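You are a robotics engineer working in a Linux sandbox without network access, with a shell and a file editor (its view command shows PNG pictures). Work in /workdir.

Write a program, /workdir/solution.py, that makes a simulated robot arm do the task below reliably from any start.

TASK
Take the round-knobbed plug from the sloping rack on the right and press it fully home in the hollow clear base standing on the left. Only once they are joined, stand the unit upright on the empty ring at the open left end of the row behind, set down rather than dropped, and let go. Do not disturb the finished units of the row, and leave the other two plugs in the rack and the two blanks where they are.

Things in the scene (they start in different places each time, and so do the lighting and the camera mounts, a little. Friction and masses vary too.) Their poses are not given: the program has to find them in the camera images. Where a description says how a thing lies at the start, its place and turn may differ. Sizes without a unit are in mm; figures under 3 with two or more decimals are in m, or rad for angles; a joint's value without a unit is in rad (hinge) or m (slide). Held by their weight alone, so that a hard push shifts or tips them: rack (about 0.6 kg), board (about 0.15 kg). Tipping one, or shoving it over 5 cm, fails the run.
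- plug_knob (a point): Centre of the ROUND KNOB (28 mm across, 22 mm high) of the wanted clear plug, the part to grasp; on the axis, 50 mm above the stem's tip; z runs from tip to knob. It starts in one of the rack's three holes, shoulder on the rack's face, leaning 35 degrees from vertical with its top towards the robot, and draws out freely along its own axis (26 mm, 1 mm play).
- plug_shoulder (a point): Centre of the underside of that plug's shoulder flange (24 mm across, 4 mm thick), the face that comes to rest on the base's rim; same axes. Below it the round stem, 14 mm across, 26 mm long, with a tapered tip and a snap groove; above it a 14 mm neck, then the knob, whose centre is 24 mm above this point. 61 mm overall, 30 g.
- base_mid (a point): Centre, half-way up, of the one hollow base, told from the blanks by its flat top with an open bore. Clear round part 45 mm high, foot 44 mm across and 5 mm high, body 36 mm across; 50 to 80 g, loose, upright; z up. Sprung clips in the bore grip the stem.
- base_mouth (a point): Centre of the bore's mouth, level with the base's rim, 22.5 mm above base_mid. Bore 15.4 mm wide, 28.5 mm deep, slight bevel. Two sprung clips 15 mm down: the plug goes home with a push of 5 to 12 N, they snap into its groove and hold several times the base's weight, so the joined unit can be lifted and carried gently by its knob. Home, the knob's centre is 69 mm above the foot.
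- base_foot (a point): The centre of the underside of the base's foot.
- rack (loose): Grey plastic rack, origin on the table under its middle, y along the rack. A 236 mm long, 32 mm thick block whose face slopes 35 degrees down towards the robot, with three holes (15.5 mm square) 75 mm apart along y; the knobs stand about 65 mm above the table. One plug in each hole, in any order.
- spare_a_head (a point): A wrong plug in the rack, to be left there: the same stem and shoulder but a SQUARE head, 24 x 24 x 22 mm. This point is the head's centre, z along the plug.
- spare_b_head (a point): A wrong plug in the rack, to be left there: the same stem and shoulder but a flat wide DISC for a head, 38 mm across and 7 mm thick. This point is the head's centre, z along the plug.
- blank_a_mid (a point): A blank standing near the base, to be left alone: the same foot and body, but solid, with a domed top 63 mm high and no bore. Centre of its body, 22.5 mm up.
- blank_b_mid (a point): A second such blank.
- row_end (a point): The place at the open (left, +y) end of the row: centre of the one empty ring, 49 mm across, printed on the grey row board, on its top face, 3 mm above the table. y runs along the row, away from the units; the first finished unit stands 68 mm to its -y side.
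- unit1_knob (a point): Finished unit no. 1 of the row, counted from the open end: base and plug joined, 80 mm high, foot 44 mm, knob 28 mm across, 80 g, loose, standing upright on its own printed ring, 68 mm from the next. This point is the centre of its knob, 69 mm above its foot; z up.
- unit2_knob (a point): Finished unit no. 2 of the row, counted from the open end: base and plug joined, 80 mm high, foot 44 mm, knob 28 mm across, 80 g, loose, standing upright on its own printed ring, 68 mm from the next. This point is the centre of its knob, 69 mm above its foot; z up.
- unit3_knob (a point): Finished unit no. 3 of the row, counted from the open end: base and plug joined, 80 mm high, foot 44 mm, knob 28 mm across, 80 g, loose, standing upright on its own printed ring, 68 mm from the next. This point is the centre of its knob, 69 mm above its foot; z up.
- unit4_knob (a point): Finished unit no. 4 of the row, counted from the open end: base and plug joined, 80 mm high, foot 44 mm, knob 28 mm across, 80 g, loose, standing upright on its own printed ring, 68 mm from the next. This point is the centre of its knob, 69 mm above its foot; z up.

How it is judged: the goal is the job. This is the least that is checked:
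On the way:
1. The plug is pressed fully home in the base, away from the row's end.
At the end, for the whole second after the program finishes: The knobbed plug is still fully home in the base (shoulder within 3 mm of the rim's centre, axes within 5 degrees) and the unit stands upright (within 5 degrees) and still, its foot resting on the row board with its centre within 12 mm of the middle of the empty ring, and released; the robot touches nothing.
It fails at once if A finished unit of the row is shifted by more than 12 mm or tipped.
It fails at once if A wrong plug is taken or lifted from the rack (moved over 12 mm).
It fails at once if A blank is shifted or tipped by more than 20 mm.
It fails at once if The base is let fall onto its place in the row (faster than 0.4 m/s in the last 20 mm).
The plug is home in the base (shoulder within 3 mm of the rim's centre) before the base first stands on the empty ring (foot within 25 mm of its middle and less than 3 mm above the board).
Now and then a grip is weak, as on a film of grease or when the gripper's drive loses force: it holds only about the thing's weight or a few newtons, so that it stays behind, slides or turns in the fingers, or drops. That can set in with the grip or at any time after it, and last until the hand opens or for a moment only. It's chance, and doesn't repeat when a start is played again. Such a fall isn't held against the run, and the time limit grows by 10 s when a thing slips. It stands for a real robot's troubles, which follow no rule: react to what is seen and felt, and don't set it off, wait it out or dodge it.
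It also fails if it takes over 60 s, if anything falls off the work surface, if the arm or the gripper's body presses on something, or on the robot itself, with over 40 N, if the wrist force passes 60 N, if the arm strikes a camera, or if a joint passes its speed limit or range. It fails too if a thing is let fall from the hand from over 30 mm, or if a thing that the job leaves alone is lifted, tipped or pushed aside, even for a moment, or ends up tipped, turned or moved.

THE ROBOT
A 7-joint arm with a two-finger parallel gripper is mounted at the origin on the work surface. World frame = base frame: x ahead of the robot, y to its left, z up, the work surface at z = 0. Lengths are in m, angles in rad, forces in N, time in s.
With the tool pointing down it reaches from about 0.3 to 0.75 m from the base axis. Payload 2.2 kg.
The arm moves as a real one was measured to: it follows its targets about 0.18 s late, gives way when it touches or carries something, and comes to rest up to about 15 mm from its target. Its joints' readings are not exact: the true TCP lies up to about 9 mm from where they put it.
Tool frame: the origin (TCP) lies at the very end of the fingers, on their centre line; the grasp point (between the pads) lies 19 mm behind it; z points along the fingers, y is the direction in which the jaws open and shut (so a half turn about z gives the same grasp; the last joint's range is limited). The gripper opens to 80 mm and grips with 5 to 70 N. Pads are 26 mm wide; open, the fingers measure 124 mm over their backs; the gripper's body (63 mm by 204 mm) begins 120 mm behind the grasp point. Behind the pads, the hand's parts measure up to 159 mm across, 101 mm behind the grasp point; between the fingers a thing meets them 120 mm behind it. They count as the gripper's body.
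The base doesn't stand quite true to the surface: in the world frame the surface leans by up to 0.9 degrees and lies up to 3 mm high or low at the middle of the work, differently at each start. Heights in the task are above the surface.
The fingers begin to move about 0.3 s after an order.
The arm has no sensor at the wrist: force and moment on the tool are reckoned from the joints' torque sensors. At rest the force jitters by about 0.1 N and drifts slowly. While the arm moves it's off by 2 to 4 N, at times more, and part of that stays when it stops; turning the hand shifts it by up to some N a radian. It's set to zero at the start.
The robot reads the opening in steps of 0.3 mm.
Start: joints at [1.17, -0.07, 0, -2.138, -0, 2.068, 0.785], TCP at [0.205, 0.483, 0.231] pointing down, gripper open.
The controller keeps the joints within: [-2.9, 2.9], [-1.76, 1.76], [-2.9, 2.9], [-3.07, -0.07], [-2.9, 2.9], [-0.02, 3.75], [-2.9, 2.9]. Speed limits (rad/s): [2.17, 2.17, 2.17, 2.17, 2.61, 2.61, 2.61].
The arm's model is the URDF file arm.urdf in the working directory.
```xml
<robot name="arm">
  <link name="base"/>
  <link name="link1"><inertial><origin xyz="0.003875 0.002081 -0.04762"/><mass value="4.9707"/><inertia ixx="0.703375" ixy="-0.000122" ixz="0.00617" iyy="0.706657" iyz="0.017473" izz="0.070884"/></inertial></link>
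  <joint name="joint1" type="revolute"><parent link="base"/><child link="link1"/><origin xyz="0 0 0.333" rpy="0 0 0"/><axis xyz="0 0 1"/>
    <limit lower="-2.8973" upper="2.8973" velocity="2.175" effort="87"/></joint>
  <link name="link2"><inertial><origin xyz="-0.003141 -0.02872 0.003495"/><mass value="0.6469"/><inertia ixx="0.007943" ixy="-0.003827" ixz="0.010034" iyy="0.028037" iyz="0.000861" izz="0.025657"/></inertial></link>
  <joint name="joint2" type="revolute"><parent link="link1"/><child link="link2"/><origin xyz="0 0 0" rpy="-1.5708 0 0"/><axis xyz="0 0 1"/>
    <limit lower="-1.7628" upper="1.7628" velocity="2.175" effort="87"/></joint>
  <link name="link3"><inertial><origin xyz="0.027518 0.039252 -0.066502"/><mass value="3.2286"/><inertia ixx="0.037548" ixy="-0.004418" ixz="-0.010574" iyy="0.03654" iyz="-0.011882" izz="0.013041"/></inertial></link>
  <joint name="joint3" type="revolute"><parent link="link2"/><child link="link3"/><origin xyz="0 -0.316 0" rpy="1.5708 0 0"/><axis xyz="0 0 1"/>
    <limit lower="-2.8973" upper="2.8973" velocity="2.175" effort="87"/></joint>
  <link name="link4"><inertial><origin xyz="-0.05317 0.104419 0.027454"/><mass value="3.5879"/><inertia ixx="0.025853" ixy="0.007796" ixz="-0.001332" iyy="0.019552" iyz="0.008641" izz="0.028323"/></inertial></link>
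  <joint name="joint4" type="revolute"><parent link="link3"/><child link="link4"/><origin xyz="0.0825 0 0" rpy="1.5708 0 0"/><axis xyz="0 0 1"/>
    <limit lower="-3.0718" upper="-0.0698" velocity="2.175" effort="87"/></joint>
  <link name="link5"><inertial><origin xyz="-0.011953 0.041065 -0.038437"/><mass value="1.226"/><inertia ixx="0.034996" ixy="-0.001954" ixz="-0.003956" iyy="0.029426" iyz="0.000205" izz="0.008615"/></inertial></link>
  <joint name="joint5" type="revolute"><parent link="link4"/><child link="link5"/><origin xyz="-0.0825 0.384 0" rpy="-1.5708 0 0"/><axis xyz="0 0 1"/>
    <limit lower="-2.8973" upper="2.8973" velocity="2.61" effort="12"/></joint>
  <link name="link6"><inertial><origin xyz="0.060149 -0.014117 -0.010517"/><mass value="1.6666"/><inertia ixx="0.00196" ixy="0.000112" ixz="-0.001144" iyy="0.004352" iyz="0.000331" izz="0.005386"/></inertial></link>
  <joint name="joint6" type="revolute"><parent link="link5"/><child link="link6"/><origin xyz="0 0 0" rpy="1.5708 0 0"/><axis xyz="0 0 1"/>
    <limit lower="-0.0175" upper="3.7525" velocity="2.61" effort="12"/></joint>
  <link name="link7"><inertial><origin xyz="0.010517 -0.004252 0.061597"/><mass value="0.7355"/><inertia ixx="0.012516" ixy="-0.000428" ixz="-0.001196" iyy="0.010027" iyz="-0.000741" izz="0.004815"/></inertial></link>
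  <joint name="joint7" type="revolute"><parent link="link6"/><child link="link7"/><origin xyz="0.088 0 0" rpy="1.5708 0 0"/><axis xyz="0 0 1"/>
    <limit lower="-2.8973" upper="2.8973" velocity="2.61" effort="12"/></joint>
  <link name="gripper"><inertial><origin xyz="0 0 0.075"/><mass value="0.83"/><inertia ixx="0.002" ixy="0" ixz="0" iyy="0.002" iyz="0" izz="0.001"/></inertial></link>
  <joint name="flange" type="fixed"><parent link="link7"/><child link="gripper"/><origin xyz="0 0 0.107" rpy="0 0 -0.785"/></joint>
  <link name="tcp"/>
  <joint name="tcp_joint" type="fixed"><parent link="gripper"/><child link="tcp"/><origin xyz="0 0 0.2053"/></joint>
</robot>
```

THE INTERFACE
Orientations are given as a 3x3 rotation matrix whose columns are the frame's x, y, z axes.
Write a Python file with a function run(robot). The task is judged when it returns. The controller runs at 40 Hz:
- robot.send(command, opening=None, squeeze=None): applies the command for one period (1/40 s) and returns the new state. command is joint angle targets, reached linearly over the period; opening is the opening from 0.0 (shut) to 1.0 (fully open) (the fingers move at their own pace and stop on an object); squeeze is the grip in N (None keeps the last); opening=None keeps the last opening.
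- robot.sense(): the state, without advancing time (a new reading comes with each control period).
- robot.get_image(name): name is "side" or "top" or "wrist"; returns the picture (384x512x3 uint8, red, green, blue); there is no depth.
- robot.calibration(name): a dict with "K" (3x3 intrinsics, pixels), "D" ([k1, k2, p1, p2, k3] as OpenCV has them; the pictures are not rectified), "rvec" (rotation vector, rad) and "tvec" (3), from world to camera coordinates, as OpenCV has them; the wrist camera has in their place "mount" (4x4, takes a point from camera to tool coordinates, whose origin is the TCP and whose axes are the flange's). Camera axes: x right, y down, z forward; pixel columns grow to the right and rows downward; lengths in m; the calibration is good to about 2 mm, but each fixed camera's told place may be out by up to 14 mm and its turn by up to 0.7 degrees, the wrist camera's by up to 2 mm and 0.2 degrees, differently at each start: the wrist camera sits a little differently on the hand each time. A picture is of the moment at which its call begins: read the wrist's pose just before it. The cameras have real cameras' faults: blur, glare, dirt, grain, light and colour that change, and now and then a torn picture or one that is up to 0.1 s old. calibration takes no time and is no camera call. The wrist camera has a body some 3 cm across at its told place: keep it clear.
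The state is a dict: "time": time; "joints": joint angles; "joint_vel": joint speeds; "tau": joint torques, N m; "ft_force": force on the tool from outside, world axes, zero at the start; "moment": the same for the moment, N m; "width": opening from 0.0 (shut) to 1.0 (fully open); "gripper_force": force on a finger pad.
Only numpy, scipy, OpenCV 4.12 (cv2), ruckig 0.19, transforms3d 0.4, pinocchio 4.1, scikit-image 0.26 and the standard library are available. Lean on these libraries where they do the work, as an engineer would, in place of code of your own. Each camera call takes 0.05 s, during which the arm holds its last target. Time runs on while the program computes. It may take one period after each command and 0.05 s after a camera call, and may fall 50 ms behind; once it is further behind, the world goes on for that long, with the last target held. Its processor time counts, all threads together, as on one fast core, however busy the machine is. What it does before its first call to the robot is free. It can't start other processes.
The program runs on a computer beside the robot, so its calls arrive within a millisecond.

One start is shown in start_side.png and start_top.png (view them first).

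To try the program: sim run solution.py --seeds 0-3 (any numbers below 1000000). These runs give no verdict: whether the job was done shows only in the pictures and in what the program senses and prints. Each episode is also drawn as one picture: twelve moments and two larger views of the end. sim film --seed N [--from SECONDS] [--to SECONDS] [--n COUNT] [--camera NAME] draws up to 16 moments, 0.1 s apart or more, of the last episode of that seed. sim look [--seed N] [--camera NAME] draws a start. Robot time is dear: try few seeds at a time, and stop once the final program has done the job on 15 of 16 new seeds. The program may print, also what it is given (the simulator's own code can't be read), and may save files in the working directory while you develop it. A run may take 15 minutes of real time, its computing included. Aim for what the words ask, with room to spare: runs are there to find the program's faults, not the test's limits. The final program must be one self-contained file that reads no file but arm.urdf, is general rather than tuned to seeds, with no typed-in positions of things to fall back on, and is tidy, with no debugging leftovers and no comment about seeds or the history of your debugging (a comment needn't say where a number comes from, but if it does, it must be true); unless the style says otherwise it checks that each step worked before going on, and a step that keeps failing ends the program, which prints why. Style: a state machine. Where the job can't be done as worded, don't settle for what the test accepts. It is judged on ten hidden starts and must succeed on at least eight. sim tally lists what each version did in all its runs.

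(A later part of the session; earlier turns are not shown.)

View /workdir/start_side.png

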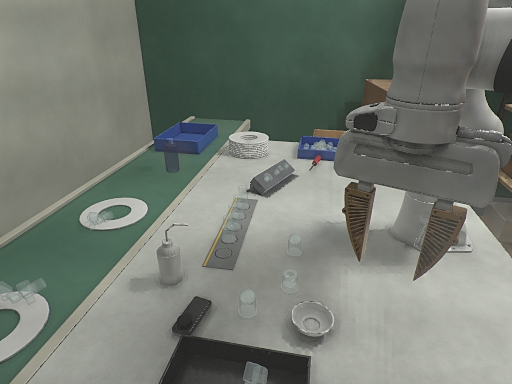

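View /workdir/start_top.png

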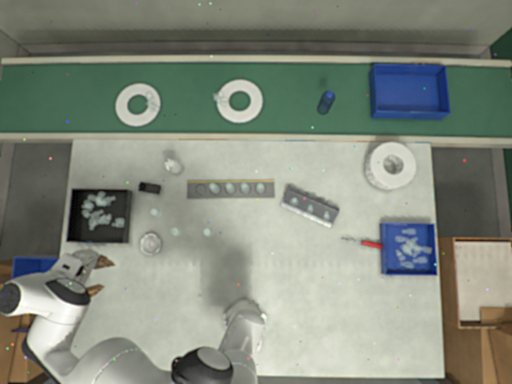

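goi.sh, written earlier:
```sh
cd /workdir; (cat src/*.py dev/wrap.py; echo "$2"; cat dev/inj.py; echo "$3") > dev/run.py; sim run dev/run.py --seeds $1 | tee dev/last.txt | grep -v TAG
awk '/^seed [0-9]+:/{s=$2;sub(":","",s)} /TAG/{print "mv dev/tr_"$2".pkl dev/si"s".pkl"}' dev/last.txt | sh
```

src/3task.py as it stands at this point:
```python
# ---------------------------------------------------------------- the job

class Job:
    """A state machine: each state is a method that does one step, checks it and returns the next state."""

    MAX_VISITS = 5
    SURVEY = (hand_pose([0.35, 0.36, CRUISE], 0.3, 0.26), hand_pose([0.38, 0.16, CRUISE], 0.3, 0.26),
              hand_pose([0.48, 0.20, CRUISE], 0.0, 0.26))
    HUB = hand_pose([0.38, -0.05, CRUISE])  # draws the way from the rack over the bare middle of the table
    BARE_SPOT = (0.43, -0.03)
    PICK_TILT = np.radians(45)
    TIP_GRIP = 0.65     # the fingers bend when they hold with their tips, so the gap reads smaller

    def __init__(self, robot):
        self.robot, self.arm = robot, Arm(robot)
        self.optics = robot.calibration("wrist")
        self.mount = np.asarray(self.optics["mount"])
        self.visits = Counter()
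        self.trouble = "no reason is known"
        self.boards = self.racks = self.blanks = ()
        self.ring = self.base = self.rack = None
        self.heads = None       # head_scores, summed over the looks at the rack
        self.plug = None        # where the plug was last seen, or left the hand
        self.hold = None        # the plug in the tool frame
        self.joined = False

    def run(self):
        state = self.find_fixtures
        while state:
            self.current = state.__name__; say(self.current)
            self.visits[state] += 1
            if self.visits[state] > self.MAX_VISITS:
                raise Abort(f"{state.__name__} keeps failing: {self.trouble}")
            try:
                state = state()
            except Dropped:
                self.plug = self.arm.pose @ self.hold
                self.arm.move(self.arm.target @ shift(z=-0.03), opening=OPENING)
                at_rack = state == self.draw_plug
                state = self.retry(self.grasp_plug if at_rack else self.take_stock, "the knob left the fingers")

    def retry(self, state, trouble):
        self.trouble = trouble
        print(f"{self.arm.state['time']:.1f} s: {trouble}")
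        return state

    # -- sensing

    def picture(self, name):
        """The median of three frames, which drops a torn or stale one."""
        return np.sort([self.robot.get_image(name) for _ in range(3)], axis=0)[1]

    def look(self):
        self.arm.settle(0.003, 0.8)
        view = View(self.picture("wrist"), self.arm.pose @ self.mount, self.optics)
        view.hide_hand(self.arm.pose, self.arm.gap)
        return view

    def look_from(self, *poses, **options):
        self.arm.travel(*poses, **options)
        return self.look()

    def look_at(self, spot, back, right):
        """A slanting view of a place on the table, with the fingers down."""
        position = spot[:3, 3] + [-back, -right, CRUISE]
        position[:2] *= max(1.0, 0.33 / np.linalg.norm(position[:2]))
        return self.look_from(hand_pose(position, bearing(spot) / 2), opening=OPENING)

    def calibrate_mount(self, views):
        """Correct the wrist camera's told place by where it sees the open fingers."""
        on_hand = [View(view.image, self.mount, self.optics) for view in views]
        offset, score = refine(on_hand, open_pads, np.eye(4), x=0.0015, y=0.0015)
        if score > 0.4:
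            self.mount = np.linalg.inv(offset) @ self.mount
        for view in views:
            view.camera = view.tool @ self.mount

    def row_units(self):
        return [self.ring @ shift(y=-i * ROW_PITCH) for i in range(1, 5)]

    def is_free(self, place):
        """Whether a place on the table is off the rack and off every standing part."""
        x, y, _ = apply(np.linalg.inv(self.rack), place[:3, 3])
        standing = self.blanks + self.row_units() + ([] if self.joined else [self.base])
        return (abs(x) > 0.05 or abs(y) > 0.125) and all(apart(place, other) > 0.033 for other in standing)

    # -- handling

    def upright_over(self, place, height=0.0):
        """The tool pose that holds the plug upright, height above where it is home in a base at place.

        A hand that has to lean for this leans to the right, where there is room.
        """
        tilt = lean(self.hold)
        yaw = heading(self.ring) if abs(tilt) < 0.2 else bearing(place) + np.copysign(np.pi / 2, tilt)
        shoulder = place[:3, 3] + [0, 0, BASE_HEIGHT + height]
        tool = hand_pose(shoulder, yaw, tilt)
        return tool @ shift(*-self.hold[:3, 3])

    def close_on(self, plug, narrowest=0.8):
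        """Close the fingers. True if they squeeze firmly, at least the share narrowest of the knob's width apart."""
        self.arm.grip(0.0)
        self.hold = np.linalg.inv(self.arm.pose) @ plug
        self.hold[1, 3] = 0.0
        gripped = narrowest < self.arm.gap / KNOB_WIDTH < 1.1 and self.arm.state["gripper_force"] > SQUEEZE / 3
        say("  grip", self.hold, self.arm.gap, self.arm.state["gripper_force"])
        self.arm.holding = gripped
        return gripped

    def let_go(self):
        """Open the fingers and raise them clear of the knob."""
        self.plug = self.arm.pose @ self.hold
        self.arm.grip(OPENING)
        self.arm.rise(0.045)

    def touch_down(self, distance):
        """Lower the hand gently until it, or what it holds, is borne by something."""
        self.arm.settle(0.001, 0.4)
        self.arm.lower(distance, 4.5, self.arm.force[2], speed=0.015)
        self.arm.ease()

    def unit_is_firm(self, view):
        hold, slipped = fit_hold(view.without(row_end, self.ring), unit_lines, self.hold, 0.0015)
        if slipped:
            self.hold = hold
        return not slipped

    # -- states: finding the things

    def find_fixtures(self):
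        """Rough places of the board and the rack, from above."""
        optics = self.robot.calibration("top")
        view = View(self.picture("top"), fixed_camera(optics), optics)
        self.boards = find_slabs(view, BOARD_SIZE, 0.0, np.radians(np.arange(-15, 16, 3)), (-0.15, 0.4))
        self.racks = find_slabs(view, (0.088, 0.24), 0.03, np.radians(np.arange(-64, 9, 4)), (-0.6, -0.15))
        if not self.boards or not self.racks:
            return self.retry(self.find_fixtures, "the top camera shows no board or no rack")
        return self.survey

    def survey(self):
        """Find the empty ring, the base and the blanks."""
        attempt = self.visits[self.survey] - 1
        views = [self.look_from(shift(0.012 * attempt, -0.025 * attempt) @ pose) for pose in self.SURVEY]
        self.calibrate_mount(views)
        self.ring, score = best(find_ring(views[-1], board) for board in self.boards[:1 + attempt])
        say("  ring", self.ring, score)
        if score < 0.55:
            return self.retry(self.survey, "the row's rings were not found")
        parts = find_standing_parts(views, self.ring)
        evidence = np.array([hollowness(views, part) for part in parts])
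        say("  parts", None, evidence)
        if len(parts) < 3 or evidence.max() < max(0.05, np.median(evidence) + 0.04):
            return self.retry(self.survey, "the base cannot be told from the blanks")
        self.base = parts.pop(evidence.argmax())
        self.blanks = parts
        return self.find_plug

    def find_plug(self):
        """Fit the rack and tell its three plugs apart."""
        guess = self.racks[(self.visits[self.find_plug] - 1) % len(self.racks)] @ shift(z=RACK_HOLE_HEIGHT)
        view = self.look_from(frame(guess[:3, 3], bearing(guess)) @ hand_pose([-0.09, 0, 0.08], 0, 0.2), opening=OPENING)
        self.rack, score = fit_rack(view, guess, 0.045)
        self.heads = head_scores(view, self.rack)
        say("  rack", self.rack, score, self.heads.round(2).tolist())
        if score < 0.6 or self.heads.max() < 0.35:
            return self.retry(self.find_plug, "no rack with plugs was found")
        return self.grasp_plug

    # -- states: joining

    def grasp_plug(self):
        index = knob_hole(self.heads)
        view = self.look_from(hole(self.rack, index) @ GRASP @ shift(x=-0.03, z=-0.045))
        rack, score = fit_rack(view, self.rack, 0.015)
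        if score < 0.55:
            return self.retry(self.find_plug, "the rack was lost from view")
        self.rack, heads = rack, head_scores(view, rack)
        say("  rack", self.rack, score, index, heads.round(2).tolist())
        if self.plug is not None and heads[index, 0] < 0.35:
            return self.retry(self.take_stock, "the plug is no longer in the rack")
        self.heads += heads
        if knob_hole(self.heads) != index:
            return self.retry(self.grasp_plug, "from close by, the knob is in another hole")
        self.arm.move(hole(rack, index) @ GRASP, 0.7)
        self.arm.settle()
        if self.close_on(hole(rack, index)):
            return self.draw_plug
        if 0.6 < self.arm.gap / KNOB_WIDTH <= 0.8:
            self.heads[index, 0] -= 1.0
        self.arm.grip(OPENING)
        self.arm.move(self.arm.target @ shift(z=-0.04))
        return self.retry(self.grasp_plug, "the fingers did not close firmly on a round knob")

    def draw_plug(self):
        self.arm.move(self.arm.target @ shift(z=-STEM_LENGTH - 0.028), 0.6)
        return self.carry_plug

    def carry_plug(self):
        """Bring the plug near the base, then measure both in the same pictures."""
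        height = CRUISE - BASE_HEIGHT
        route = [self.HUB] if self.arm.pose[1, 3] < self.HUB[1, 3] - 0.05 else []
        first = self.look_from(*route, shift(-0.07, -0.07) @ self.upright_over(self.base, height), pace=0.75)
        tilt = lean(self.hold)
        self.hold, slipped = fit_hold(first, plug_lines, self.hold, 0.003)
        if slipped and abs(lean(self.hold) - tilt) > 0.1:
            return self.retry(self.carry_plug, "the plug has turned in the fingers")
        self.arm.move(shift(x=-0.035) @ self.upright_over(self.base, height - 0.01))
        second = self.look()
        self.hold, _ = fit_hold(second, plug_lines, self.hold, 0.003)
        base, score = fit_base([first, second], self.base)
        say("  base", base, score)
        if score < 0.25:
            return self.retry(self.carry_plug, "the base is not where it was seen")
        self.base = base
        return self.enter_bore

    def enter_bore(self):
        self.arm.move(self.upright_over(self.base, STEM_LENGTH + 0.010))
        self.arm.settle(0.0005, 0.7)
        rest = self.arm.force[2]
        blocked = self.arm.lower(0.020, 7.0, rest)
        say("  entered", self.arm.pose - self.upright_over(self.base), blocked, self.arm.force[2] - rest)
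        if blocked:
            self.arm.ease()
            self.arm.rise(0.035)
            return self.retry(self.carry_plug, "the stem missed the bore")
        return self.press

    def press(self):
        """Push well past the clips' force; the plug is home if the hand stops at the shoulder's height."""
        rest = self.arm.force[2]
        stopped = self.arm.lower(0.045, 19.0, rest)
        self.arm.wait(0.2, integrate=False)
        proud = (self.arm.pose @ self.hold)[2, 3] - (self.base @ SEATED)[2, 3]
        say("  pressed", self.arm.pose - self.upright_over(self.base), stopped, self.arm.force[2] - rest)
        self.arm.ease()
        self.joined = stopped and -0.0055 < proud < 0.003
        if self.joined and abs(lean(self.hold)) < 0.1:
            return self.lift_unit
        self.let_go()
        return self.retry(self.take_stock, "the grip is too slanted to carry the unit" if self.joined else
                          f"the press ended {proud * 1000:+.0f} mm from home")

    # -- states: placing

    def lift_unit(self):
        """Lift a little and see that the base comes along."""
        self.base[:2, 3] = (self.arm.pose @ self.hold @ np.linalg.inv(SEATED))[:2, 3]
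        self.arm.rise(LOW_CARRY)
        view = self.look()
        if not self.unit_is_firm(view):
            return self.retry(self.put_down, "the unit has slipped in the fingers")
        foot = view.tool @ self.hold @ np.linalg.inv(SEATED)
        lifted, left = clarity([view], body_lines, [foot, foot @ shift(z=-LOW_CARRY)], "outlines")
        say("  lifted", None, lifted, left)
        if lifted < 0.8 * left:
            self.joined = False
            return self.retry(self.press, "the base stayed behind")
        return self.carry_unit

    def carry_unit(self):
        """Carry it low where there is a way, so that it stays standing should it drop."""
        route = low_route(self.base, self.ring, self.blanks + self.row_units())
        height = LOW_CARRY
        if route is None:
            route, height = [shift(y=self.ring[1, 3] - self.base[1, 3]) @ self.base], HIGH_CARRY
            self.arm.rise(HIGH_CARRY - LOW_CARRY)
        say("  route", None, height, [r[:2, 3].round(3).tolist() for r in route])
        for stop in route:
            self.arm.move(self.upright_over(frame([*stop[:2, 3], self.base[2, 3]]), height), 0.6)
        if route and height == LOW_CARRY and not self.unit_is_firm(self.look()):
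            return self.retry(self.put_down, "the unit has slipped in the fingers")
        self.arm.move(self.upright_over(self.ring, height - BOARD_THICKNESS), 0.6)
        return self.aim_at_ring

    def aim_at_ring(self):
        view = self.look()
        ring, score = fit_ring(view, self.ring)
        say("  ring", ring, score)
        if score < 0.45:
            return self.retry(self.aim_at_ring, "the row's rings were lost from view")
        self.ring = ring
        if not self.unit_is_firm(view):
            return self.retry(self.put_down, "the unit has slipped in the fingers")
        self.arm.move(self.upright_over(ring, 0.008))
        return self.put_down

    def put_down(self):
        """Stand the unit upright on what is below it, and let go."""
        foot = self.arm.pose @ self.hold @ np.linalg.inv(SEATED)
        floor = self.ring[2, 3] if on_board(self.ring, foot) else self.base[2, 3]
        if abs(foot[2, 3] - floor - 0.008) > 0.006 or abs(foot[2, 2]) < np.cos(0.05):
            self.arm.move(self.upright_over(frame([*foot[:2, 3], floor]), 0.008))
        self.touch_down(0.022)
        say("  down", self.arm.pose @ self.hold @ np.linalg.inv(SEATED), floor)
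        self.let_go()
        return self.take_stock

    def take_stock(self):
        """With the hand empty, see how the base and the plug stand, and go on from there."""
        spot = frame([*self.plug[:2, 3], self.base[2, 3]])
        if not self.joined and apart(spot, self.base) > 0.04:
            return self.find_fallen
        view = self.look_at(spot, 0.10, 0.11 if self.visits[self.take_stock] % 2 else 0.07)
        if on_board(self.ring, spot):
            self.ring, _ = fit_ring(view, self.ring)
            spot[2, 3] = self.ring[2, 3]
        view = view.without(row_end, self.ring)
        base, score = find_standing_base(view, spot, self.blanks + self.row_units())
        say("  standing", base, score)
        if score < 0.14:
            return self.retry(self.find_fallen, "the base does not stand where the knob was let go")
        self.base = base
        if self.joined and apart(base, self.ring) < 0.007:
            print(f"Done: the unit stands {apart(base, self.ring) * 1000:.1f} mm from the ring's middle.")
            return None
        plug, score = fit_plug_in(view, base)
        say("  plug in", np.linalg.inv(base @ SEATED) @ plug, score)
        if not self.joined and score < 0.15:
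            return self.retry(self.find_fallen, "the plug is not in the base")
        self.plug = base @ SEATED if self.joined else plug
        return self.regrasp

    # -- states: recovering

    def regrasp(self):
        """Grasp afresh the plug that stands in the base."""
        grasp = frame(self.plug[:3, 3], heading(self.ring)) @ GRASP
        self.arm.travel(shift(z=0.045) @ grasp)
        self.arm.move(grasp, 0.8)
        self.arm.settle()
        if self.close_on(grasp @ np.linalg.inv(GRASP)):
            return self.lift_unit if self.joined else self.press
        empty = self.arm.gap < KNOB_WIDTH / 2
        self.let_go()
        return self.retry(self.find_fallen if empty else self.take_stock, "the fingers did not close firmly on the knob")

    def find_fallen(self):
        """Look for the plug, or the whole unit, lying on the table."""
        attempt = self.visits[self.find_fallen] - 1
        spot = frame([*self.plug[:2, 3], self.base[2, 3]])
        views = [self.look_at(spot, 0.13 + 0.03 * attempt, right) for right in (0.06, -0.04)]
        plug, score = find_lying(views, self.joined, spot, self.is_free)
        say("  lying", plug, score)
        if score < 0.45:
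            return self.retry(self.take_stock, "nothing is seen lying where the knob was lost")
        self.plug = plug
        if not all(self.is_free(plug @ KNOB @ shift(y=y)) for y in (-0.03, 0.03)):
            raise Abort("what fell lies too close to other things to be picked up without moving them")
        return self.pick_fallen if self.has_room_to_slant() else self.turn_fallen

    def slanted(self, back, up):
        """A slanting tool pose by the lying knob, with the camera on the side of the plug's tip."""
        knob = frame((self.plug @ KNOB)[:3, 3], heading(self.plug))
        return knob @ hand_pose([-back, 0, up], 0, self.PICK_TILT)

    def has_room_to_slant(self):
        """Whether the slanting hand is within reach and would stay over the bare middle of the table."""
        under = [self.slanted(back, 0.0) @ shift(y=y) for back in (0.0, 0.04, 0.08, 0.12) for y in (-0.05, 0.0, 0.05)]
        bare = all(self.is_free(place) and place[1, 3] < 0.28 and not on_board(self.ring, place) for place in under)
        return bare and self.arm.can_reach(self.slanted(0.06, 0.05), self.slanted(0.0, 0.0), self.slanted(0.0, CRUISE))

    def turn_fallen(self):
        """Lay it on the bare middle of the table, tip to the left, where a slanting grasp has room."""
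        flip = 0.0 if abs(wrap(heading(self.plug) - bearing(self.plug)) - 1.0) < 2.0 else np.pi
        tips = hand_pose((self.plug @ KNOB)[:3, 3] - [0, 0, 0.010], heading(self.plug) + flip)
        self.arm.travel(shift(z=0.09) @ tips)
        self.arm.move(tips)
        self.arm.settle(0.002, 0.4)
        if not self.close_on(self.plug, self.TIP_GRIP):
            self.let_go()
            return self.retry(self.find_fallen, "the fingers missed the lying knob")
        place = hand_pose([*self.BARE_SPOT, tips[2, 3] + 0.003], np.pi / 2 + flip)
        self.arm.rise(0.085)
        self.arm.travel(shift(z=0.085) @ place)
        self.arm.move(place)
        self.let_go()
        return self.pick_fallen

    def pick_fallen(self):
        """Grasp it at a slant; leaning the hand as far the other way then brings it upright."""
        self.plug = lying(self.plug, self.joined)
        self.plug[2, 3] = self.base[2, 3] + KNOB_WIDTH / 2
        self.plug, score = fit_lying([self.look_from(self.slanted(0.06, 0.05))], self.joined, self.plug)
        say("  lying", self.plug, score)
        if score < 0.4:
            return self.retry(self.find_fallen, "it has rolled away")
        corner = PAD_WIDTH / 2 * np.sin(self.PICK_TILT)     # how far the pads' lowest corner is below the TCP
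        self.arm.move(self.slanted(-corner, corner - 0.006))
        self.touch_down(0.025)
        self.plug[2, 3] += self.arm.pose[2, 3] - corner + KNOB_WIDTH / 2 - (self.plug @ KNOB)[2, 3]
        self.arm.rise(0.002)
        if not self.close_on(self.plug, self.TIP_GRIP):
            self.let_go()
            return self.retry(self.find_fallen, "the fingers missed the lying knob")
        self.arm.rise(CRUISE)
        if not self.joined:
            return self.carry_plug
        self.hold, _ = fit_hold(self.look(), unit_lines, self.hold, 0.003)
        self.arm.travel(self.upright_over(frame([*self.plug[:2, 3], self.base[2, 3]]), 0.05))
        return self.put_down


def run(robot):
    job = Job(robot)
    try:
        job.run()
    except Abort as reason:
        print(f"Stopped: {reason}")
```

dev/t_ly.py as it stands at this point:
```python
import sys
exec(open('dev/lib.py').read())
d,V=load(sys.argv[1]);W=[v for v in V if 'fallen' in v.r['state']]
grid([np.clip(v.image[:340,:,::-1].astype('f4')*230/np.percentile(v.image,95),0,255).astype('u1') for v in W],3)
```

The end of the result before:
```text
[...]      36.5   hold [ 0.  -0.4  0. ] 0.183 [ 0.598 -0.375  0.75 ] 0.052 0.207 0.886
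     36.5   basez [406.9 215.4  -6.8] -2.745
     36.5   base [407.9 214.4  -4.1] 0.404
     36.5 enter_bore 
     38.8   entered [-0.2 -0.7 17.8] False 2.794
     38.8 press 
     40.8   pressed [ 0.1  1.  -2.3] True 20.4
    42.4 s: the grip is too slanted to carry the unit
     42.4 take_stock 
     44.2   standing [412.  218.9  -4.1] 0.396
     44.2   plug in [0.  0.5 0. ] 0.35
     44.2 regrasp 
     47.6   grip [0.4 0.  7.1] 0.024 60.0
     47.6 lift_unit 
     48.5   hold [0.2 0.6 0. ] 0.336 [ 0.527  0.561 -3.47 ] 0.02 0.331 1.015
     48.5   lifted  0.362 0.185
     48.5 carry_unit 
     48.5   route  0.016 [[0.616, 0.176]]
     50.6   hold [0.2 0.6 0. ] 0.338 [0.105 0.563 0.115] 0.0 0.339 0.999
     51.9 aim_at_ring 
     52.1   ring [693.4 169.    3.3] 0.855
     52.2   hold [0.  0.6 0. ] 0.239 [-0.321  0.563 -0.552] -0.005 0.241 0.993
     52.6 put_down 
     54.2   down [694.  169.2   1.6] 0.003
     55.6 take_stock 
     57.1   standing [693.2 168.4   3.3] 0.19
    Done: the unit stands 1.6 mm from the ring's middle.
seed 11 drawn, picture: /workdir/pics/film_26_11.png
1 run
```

```bash
cd /workdir; sed -i 's/if score < 0.14:/if score < 0.10:/; s/if score < 0.4:\(.*\)$/if score < 0.33:/' src/3task.py; grep -n "score < 0.33" -A1 src/3task.py
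sh dev/goi.sh 12 "WHEN='cur==\"draw_plug\"';LONG=22;WIDE=.38" | tail -n +10
sh dev/goi.sh 13 "WHEN='cur==\"enter_bore\" and p[2]<.077';LONG=90;WIDE=.358"| tail -n +10
sh dev/goi.sh 14 "WHEN='cur==\"carry_unit\"';LONG=10;WIDE=.365"| tail -n +10
```

```text
386:        if score < 0.33:
387-            return self.retry(self.find_fallen, "it has rolled away")
      8.1 grasp_plug 
      9.8   rack [ 539.2 -279.8   51.4] 0.994 1 [[0.35, 0.19, 0.82], [0.75, 0.39, 0.2], [0.47, 0.51, 0.35]]
     12.5   grip [-0.8  0.   7.3] 0.024 60.0
     12.5 draw_plug 
     12.5 INJECT 
    14.6 s: the knob left the fingers
     14.6 grasp_plug 
     15.9   rack [ 539.1 -280.3   51.4] 0.949 1 [[0.35, 0.21, 0.82], [0.66, 0.36, 0.19], [0.5, 0.52, 0.34]]
     18.0   grip [-0.2  0.   7. ] 0.022 60.0
    19.5 s: the fingers did not close firmly on a round knob
     19.5 grasp_plug 
     20.5   rack [ 539.2 -279.8   51.1] 0.944 1 [[0.37, 0.23, 0.81], [0.67, 0.35, 0.16], [0.48, 0.51, 0.36]]
     23.2   grip [-0.7  0.   7.3] 0.022 60.0
    24.7 s: the fingers did not close firmly on a round knob
     24.7 grasp_plug 
     26.2   rack [ 538.8 -279.2   52.2] 0.992 2 [[0.21, 0.09, 0.76], [0.6, 0.31, 0.17], [0.49, 0.61, 0.16]]
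     28.9   grip [-0.6  0.   7.4] 0.02 59.999
    30.4 s: the fingers did not close firmly on a round knob
     30.4 grasp_plug 
     31.8   rack [ 539.3 -279.9   50.7] 0.962 1 [[0.36, 0.18, 0.81], [0.69, 0.36, 0.2], [0.45, 0.49, 0.4]]
     34.0   grip [-0.2  0.   6.9] 0.024 29.347
     34.0 draw_plug 
     35.1 carry_plug 
     37.4   hold [ 0.4 -0.4 -0. ] 0.26 [-1.994 -0.374  1.155] -0.071 0.296 0.878
     38.9   hold [0. 0. 0.] 0.243 [-2.092  0.     1.716] -0.066 0.272 0.892
     39.0   basez [ 4.626e+02  1.561e+02 -3.000e-01] 2.329
     39.0   base [462.7 156.2   1.5] 0.471
     39.0 enter_bore 
     41.3   entered [-0.5  0.2 17.6] False 1.335
     41.3 press 
     43.3   pressed [ 2.9 -0.  -4.3] True 20.737
     43.5 lift_unit 
     44.4   hold [-1.5  0.2  0. ] 0.299 [-2.787  0.187  2.424] -0.034 0.334 0.895
     44.4   lifted  0.29 0.175
     44.4 carry_unit 
     44.4   route  0.016 [[0.567, 0.184]]
     46.1   hold [-1.3  0.4  0. ] 0.304 [-3.621  0.376  0.92 ] -0.045 0.337 0.899
     47.4 aim_at_ring 
     47.5   ring [643.6 183.6   8.3] 0.83
     47.7   hold [-1.1  0.6 -0. ] 0.156 [  1.933   0.57  -20.538] 0.385 0.207 0.751
     48.0 put_down 
     49.9   down [645.5 184.    3. ] 0.008
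     51.3 take_stock 
     52.8   standing [642.9 182.3   8.3] 0.2
    Done: the unit stands 0.8 mm from the ring's middle.
seed 12 drawn, picture: /workdir/pics/film_27_12.png
1 run
      8.4 grasp_plug 
      9.9   rack [ 542.  -306.7   48.4] 0.971 1 [[0.31, 0.42, 0.15], [0.63, 0.4, 0.16], [0.37, 0.21, 0.8]]
     12.6   grip [-0.8  0.   7.4] 0.024 60.0
     12.6 draw_plug 
     13.7 carry_plug 
     16.2   hold [-1.1  0.   0. ] 0.342 [-0.473  0.    -0.079] 0.025 0.358 0.955
     17.9   hold [-0.  0.  0.] 0.319 [ 1.101 -0.     0.414] 0.028 0.343 0.93
     17.9   basez [439.2 272.7   3.5] 4.871
     17.9   base [439.5 272.7   4.4] 0.51
     17.9 enter_bore 
     20.2 INJECT 
     20.3   entered [ 0.   0.2 18. ] False 0.884
     20.3 press 
     22.6   pressed [  0.7   0.4 -10.4] True 20.904
    24.2 s: the press ended -10 mm from home
     24.2 take_stock 
     26.0   standing [439.1 272.6   4.4] 0.502
     26.0   plug in [ 0. -1.  0.] 0.321
     26.0 regrasp 
     29.2   grip [-0.1  0.   7.3] 0.024 60.0
     29.2 press 
     30.6   pressed [ 0.3 -0.9 -9.3] True 21.28
    32.2 s: the press ended -9 mm from home
     32.2 take_stock 
     33.8   standing [438.8 273.2   4.4] 0.551
     33.8   plug in [ 0. -1.  0.] 0.395
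     33.8 regrasp 
     37.0   grip [0.1 0.  7. ] 0.024 60.0
     37.0 press 
     37.9   pressed [ 0.6 -0.5 -0.8] True 20.783
     38.2 lift_unit 
     39.4   hold [0.4 0.6 0. ] 0.343 [ 0.334  0.562 -0.03 ] -0.007 0.347 0.99
     39.4   lifted  0.281 0.183
     39.4 carry_unit 
     39.4   route  0.016 [[0.512, 0.275]]
     40.9   hold [ 0.4  0.6 -0. ] 0.343 [ 0.334  0.562 -0.03 ] -0.002 0.344 0.998
     42.3 aim_at_ring 
     42.5   ring [590.2 236.5   4.4] 0.871
     42.6   hold [0.4 0.6 0. ] 0.245 [ 0.334  0.562 -0.03 ] -0.0 0.244 1.004
     43.0 put_down 
     44.4   down [591.4 236.8   6.1] 0.004
     45.8 take_stock 
     47.3   standing [590.5 237.6   4.4] 0.356
    Done: the unit stands 1.4 mm from the ring's middle.
seed 13 drawn, picture: /workdir/pics/film_28_13.png
1 run
      8.2 grasp_plug 
      9.9   rack [ 548.1 -407.2   48.2] 0.959 2 [[0.36, 0.4, 0.23], [0.36, 0.21, 0.78], [0.75, 0.41, 0.18]]
     12.6   grip [-0.7  0.   7.3] 0.024 60.0
     12.6 draw_plug 
     13.8 carry_plug 
     16.7   hold [0. 0. 0.] 0.344 [3.370e-01 1.000e-03 1.172e+00] 0.0 0.359 0.958
     18.1   hold [0. 0. 0.] 0.342 [5.420e-01 1.000e-03 1.378e+00] 0.0 0.36 0.95
     18.1   basez [362.1 228.7  -1.5] -1.805
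     18.1   base [361.9 228.7  -1.7] 0.526
     18.1 enter_bore 
     20.4   entered [-0.5  0.1 17.4] False 0.244
     20.4 press 
     22.1   pressed [ 1.   0.2 -2.6] True 21.678
     22.4 lift_unit 
     23.2   hold [-0.2 -0.2  0. ] 0.321 [-0.496 -0.187 -0.23 ] -0.014 0.334 0.964
     23.2   lifted  0.308 0.161
     23.2 carry_unit 
     23.2   route  0.016 [[0.363, 0.129], [0.519, 0.083]]
     23.2 INJECT 
     26.6   hold [-1.5  0.6  0. ] 0.085 [ -2.101   0.548 -18.702] 0.123 0.218 0.391
    26.4 s: the unit has slipped in the fingers
     26.6 put_down 
     28.9   down [511.5  83.9  -6. ] -0.002
     30.3 take_stock 
     31.7   standing [516.4  93.6  -1.7] 0.444
     31.7   plug in [ 0.  -0.5  0. ] 0.368
     31.7 regrasp 
     34.7   grip [0.7 0.  7. ] 0.024 60.0
     34.7 lift_unit 
     35.8   hold [ 0.8  0.4 -0. ] 0.329 [ 0.649  0.375 -0.02 ] -0.005 0.33 0.998
     35.8   lifted  0.317 0.206
     35.8 carry_unit 
     35.8   route  0.016 []
     37.1 aim_at_ring 
     37.2   ring [594.6  76.8   6.7] 0.885
     37.4   hold [ 0.9  0.2 -0. ] 0.2 [0.935 0.187 0.46 ] -0.003 0.204 0.981
     37.8 put_down 
     39.4   down [595.5  77.1   2.1] 0.007
     40.8 take_stock 
     42.3   standing [595.4  77.1   6.7] 0.337
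    Done: the unit stands 3.1 mm from the ring's middle.
seed 14 drawn, picture: /workdir/pics/film_29_14.png
1 run
```

```bash
cd /workdir; cat > dev/t_x.py <<'E'
exec(open('dev/lib.py').read())
d,V=load('i12');A=Arm(Fake())
for a,b in ((11.8,12.6),(17.3,18.2),(22.5,23.3),(28.2,29.),(33.3,35.5)):
    print([(round(s['width']*80,1),round(s['gripper_force'])) for q,s in d['steps'][::2] if a<s['time']<b])
o=[]
d,V=load('i13')
for v in [v for v in V if v.r['state']=='take_stock'][:2]:
    B=v.r['scene']['base'];B,s=find_standing_base(v,B,[]);P,s=fit_plug_in(v,B)
    zs=np.arange(-.003,.016,.001)
    for sh,cue in ((knob_outline,'outlines'),(knob_head,'edges'),(plug_lines,'outlines')):
        print(np.array([search([v],sh,B@SEATED@shift(z=z),lattice(x=(.0005,2),y=(.0005,2)),cue)[1] for z in zs]).round(2))
    c=v.project(B[:3,3]+[0,0,.04]).round()
    o+=[draw(v,[],c,34,7),draw(v,[(base_lines,B),(knob_outline,P)],c,34,7),draw(v,[(knob_outline,B@SEATED@shift(z=.01))],c,34,7)]
grid(o,3)
for q,s in d['steps'][::4]:
    if 20<s['time']<22.7 or 29.2<s['time']<30.7:print(round(s['time'],1),round(A.fk(s['joints'])[2,3]*1e3,1),s['ft_force'][2].round(1),round(s['width']*80,1),round(s['gripper_force']))
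E
OMP_NUM_THREADS=1 python dev/t_x.py
```

View /workdir/dev/o.png

```text
[(52.1, 0), (52.1, 0), (52.1, 0), (52.1, 0), (52.1, 0), (52.1, 0), (52.1, 0), (49.7, 0), (45.8, 0), (41.2, 0), (36.4, 0), (31.5, 0), (26.4, 4), (24.2, 60), (24.2, 60), (24.2, 60)]
[(52.1, 0), (52.1, 0), (52.1, 0), (52.1, 0), (52.1, 0), (52.1, 0), (49.7, 0), (45.8, 0), (41.2, 0), (36.4, 0), (31.5, 0), (26.4, 4), (22.1, 59), (21.5, 60), (21.5, 60), (21.5, 60), (21.5, 60), (21.5, 60)]
[(52.1, 0), (52.1, 0), (52.1, 0), (52.1, 0), (52.1, 0), (52.1, 0), (49.7, 0), (45.8, 0), (41.2, 0), (36.4, 0), (31.5, 0), (26.4, 4), (22.1, 59), (21.5, 60), (21.5, 60), (21.5, 60)]
[(52.1, 0), (52.1, 0), (52.1, 0), (52.1, 0), (52.1, 0), (51.2, 0), (47.9, 0), (43.6, 0), (38.8, 0), (33.9, 0), (29.1, 0), (23.9, 1), (20.3, 60), (20.3, 60), (20.3, 60), (20.3, 60)]
[(52.1, 0), (52.1, 0), (51.2, 0), (47.9, 0), (43.6, 0), (38.8, 0), (33.9, 0), (29.1, 0), (24.2, 25), (21.5, 60), (21.5, 60), (22.7, 37), (23.3, 30), (23.6, 29), (23.6, 29), (23.6, 29), (23.6, 29), (23.6, 29), (23.6, 29), (23.6, 29), (23.6, 29), (23.6, 29), (23.6, 29), (23.6, 29), (23.6, 29), (23.6, 29), (23.6, 29), (23.6, 29), (23.6, 29), (23.6, 29), (23.6, 29), (23.6, 29), (23.6, 29), (23.6, 29), (23.6, 29), (23.6, 29), (23.6, 29), (23.6, 29), (23.6, 29), (23.6, 29), (23.6, 29), (23.6, 29), (23.6, 29), (23.6, 29)]
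[0.34 0.33 0.32 0.3  0.29 0.28 0.28 0.27 0.26 0.25 0.24 0.23 0.22 0.22 0.21 0.2  0.19 0.18 0.17]
[0.65 0.64 0.64 0.63 0.63 0.62 0.61 0.6  0.58 0.57 0.55 0.54 0.52 0.5  0.48 0.47 0.45 0.43 0.42]
[0.22 0.21 0.2  0.19 0.19 0.18 0.18 0.17 0.17 0.16 0.16 0.15 0.15 0.14 0.14 0.13 0.12 0.12 0.12]
[0.29 0.27 0.26 0.25 0.24 0.23 0.22 0.21 0.2  0.18 0.17 0.16 0.15 0.14 0.13 0.13 0.12 0.11 0.1 ]
[0.58 0.56 0.55 0.53 0.52 0.5  0.48 0.46 0.44 0.42 0.4  0.38 0.35 0.33 0.32 0.3  0.28 0.27 0.25]
[0.18 0.17 0.17 0.16 0.16 0.15 0.14 0.14 0.13 0.12 0.11 0.11 0.1  0.1  0.09 0.09 0.08 0.08 0.08]
20.1 78.7 1.0 24.2 60
20.1 77.8 2.1 24.2 60
20.2 75.9 1.4 24.2 60
20.4 73.6 1.7 24.2 60
20.4 71.0 1.6 24.2 60
20.6 68.5 1.1 26.4 3
20.6 66.4 1.1 28.5 0
20.8 64.6 1.5 28.5 0
20.9 63.1 1.1 28.5 0
20.9 61.4 1.8 28.5 0
21.1 59.2 1.7 28.5 0
21.1 56.8 1.7 28.5 0
21.2 54.4 2.1 28.5 0
21.4 52.4 1.8 28.5 0
21.4 50.9 2.3 28.5 0
21.6 49.2 1.9 28.5 0
21.6 47.5 6.6 28.5 3
21.8 47.4 7.9 28.5 3
21.9 47.3 8.7 28.5 3
21.9 47.1 11.7 28.5 5
22.1 47.0 12.5 28.5 5
22.1 46.8 15.1 28.5 6
22.2 46.7 17.8 28.5 8
22.4 46.5 19.6 28.5 8
22.4 46.4 22.3 28.5 10
22.6 46.4 22.2 28.5 10
22.6 46.4 22.1 28.5 10
29.3 56.6 1.1 24.2 60
29.4 56.0 2.1 24.2 60
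29.5 54.5 0.2 24.2 60
29.6 51.6 1.7 24.2 60
29.7 47.6 17.4 24.2 62
29.8 47.7 10.1 24.2 62
29.9 47.7 10.4 24.2 62
30.0 47.7 11.4 24.2 62
30.1 47.6 12.5 24.2 62
30.2 47.5 15.6 24.2 62
30.3 47.4 17.8 24.2 62
30.4 47.4 20.8 24.2 63
30.5 47.3 22.1 24.2 63
30.6 47.4 22.3 24.2 63
30.7 47.4 18.9 24.2 62
```

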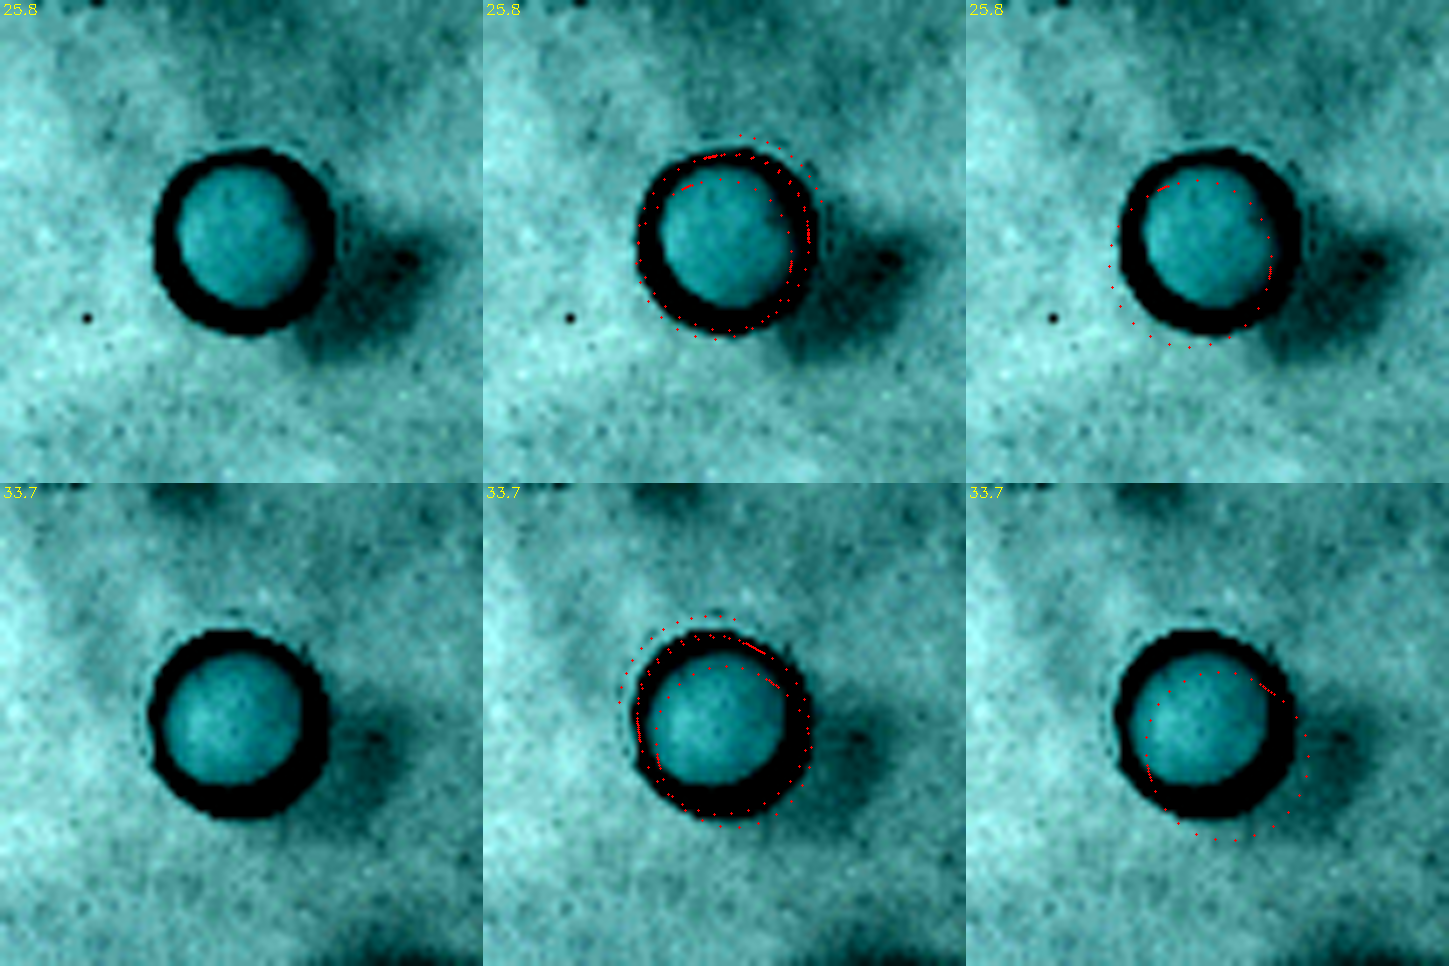

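```bash
cd /workdir; python - <<'E'
s=open('dev/t_x.py').read()
s=s.replace("B,s=find_standing_base(v,B,[])","B,s=search([v],base_lines,B,lattice(x=(.0008,6),y=(.0008,6)),'outlines')")
s=s[:s.index("for q,s in d['steps'][::4]")].replace("for a,b in ((11.8,12.6),(17.3,18.2),(22.5,23.3),(28.2,29.),(33.3,35.5)):","for a,b in ():")
s+='''
for n in (8,0,1,2,3,4,5,9,10,'i11','i12','i13','i14'):
    d,V=load(n);S=[x for q,x in d['steps']]
    print(n,[(round(b['width']*80,1),round(b['gripper_force'],1)) for a,b in zip(S,S[1:]) if a['gripper_force']<=.3<b['gripper_force']])
'''
open('dev/t_x.py','w').write(s)
E
OMP_NUM_THREADS=1 python dev/t_x.py
```

View /workdir/dev/o.png

```text
[0.4  0.38 0.35 0.32 0.29 0.26 0.23 0.21 0.2  0.18 0.16 0.15 0.14 0.12 0.12 0.12 0.12 0.12 0.12]
[0.48 0.44 0.41 0.38 0.35 0.33 0.3  0.28 0.26 0.24 0.23 0.21 0.2  0.19 0.18 0.17 0.17 0.16 0.16]
[0.37 0.35 0.33 0.31 0.29 0.27 0.26 0.25 0.24 0.24 0.23 0.23 0.23 0.22 0.22 0.21 0.21 0.2  0.2 ]
[0.42 0.42 0.42 0.41 0.4  0.39 0.38 0.37 0.35 0.34 0.33 0.31 0.29 0.27 0.25 0.24 0.22 0.2  0.18]
[0.59 0.58 0.56 0.54 0.52 0.49 0.47 0.45 0.42 0.4  0.39 0.37 0.36 0.35 0.33 0.32 0.31 0.3  0.29]
[0.42 0.42 0.42 0.41 0.4  0.39 0.39 0.38 0.37 0.36 0.35 0.34 0.33 0.32 0.31 0.3  0.29 0.28 0.26]
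8 [(26.4, 3.8)]
0 [(26.4, 3.8)]
1 [(26.4, 3.8)]
2 [(26.4, 3.9)]
3 [(26.4, 3.9)]
4 [(26.4, 3.8)]
5 [(29.1, 0.5)]
9 [(26.4, 3.8), (52.1, 1.1), (52.1, 8.9), (52.1, 2.7), (52.1, 0.4), (52.1, 0.3), (41.2, 0.5), (52.1, 12.7), (52.1, 1.4)]
10 [(26.4, 3.9)]
i11 [(26.4, 3.8), (52.1, 0.4), (26.4, 3.4), (26.4, 3.8)]
i12 [(26.4, 3.8), (26.4, 3.8), (26.4, 3.9), (23.9, 0.8), (26.4, 3.9)]
i13 [(26.4, 3.8), (28.5, 1.3), (26.7, 5.7), (26.4, 3.9)]
i14 [(26.4, 3.8), (29.1, 0.4), (29.1, 0.3), (26.4, 3.8)]
```

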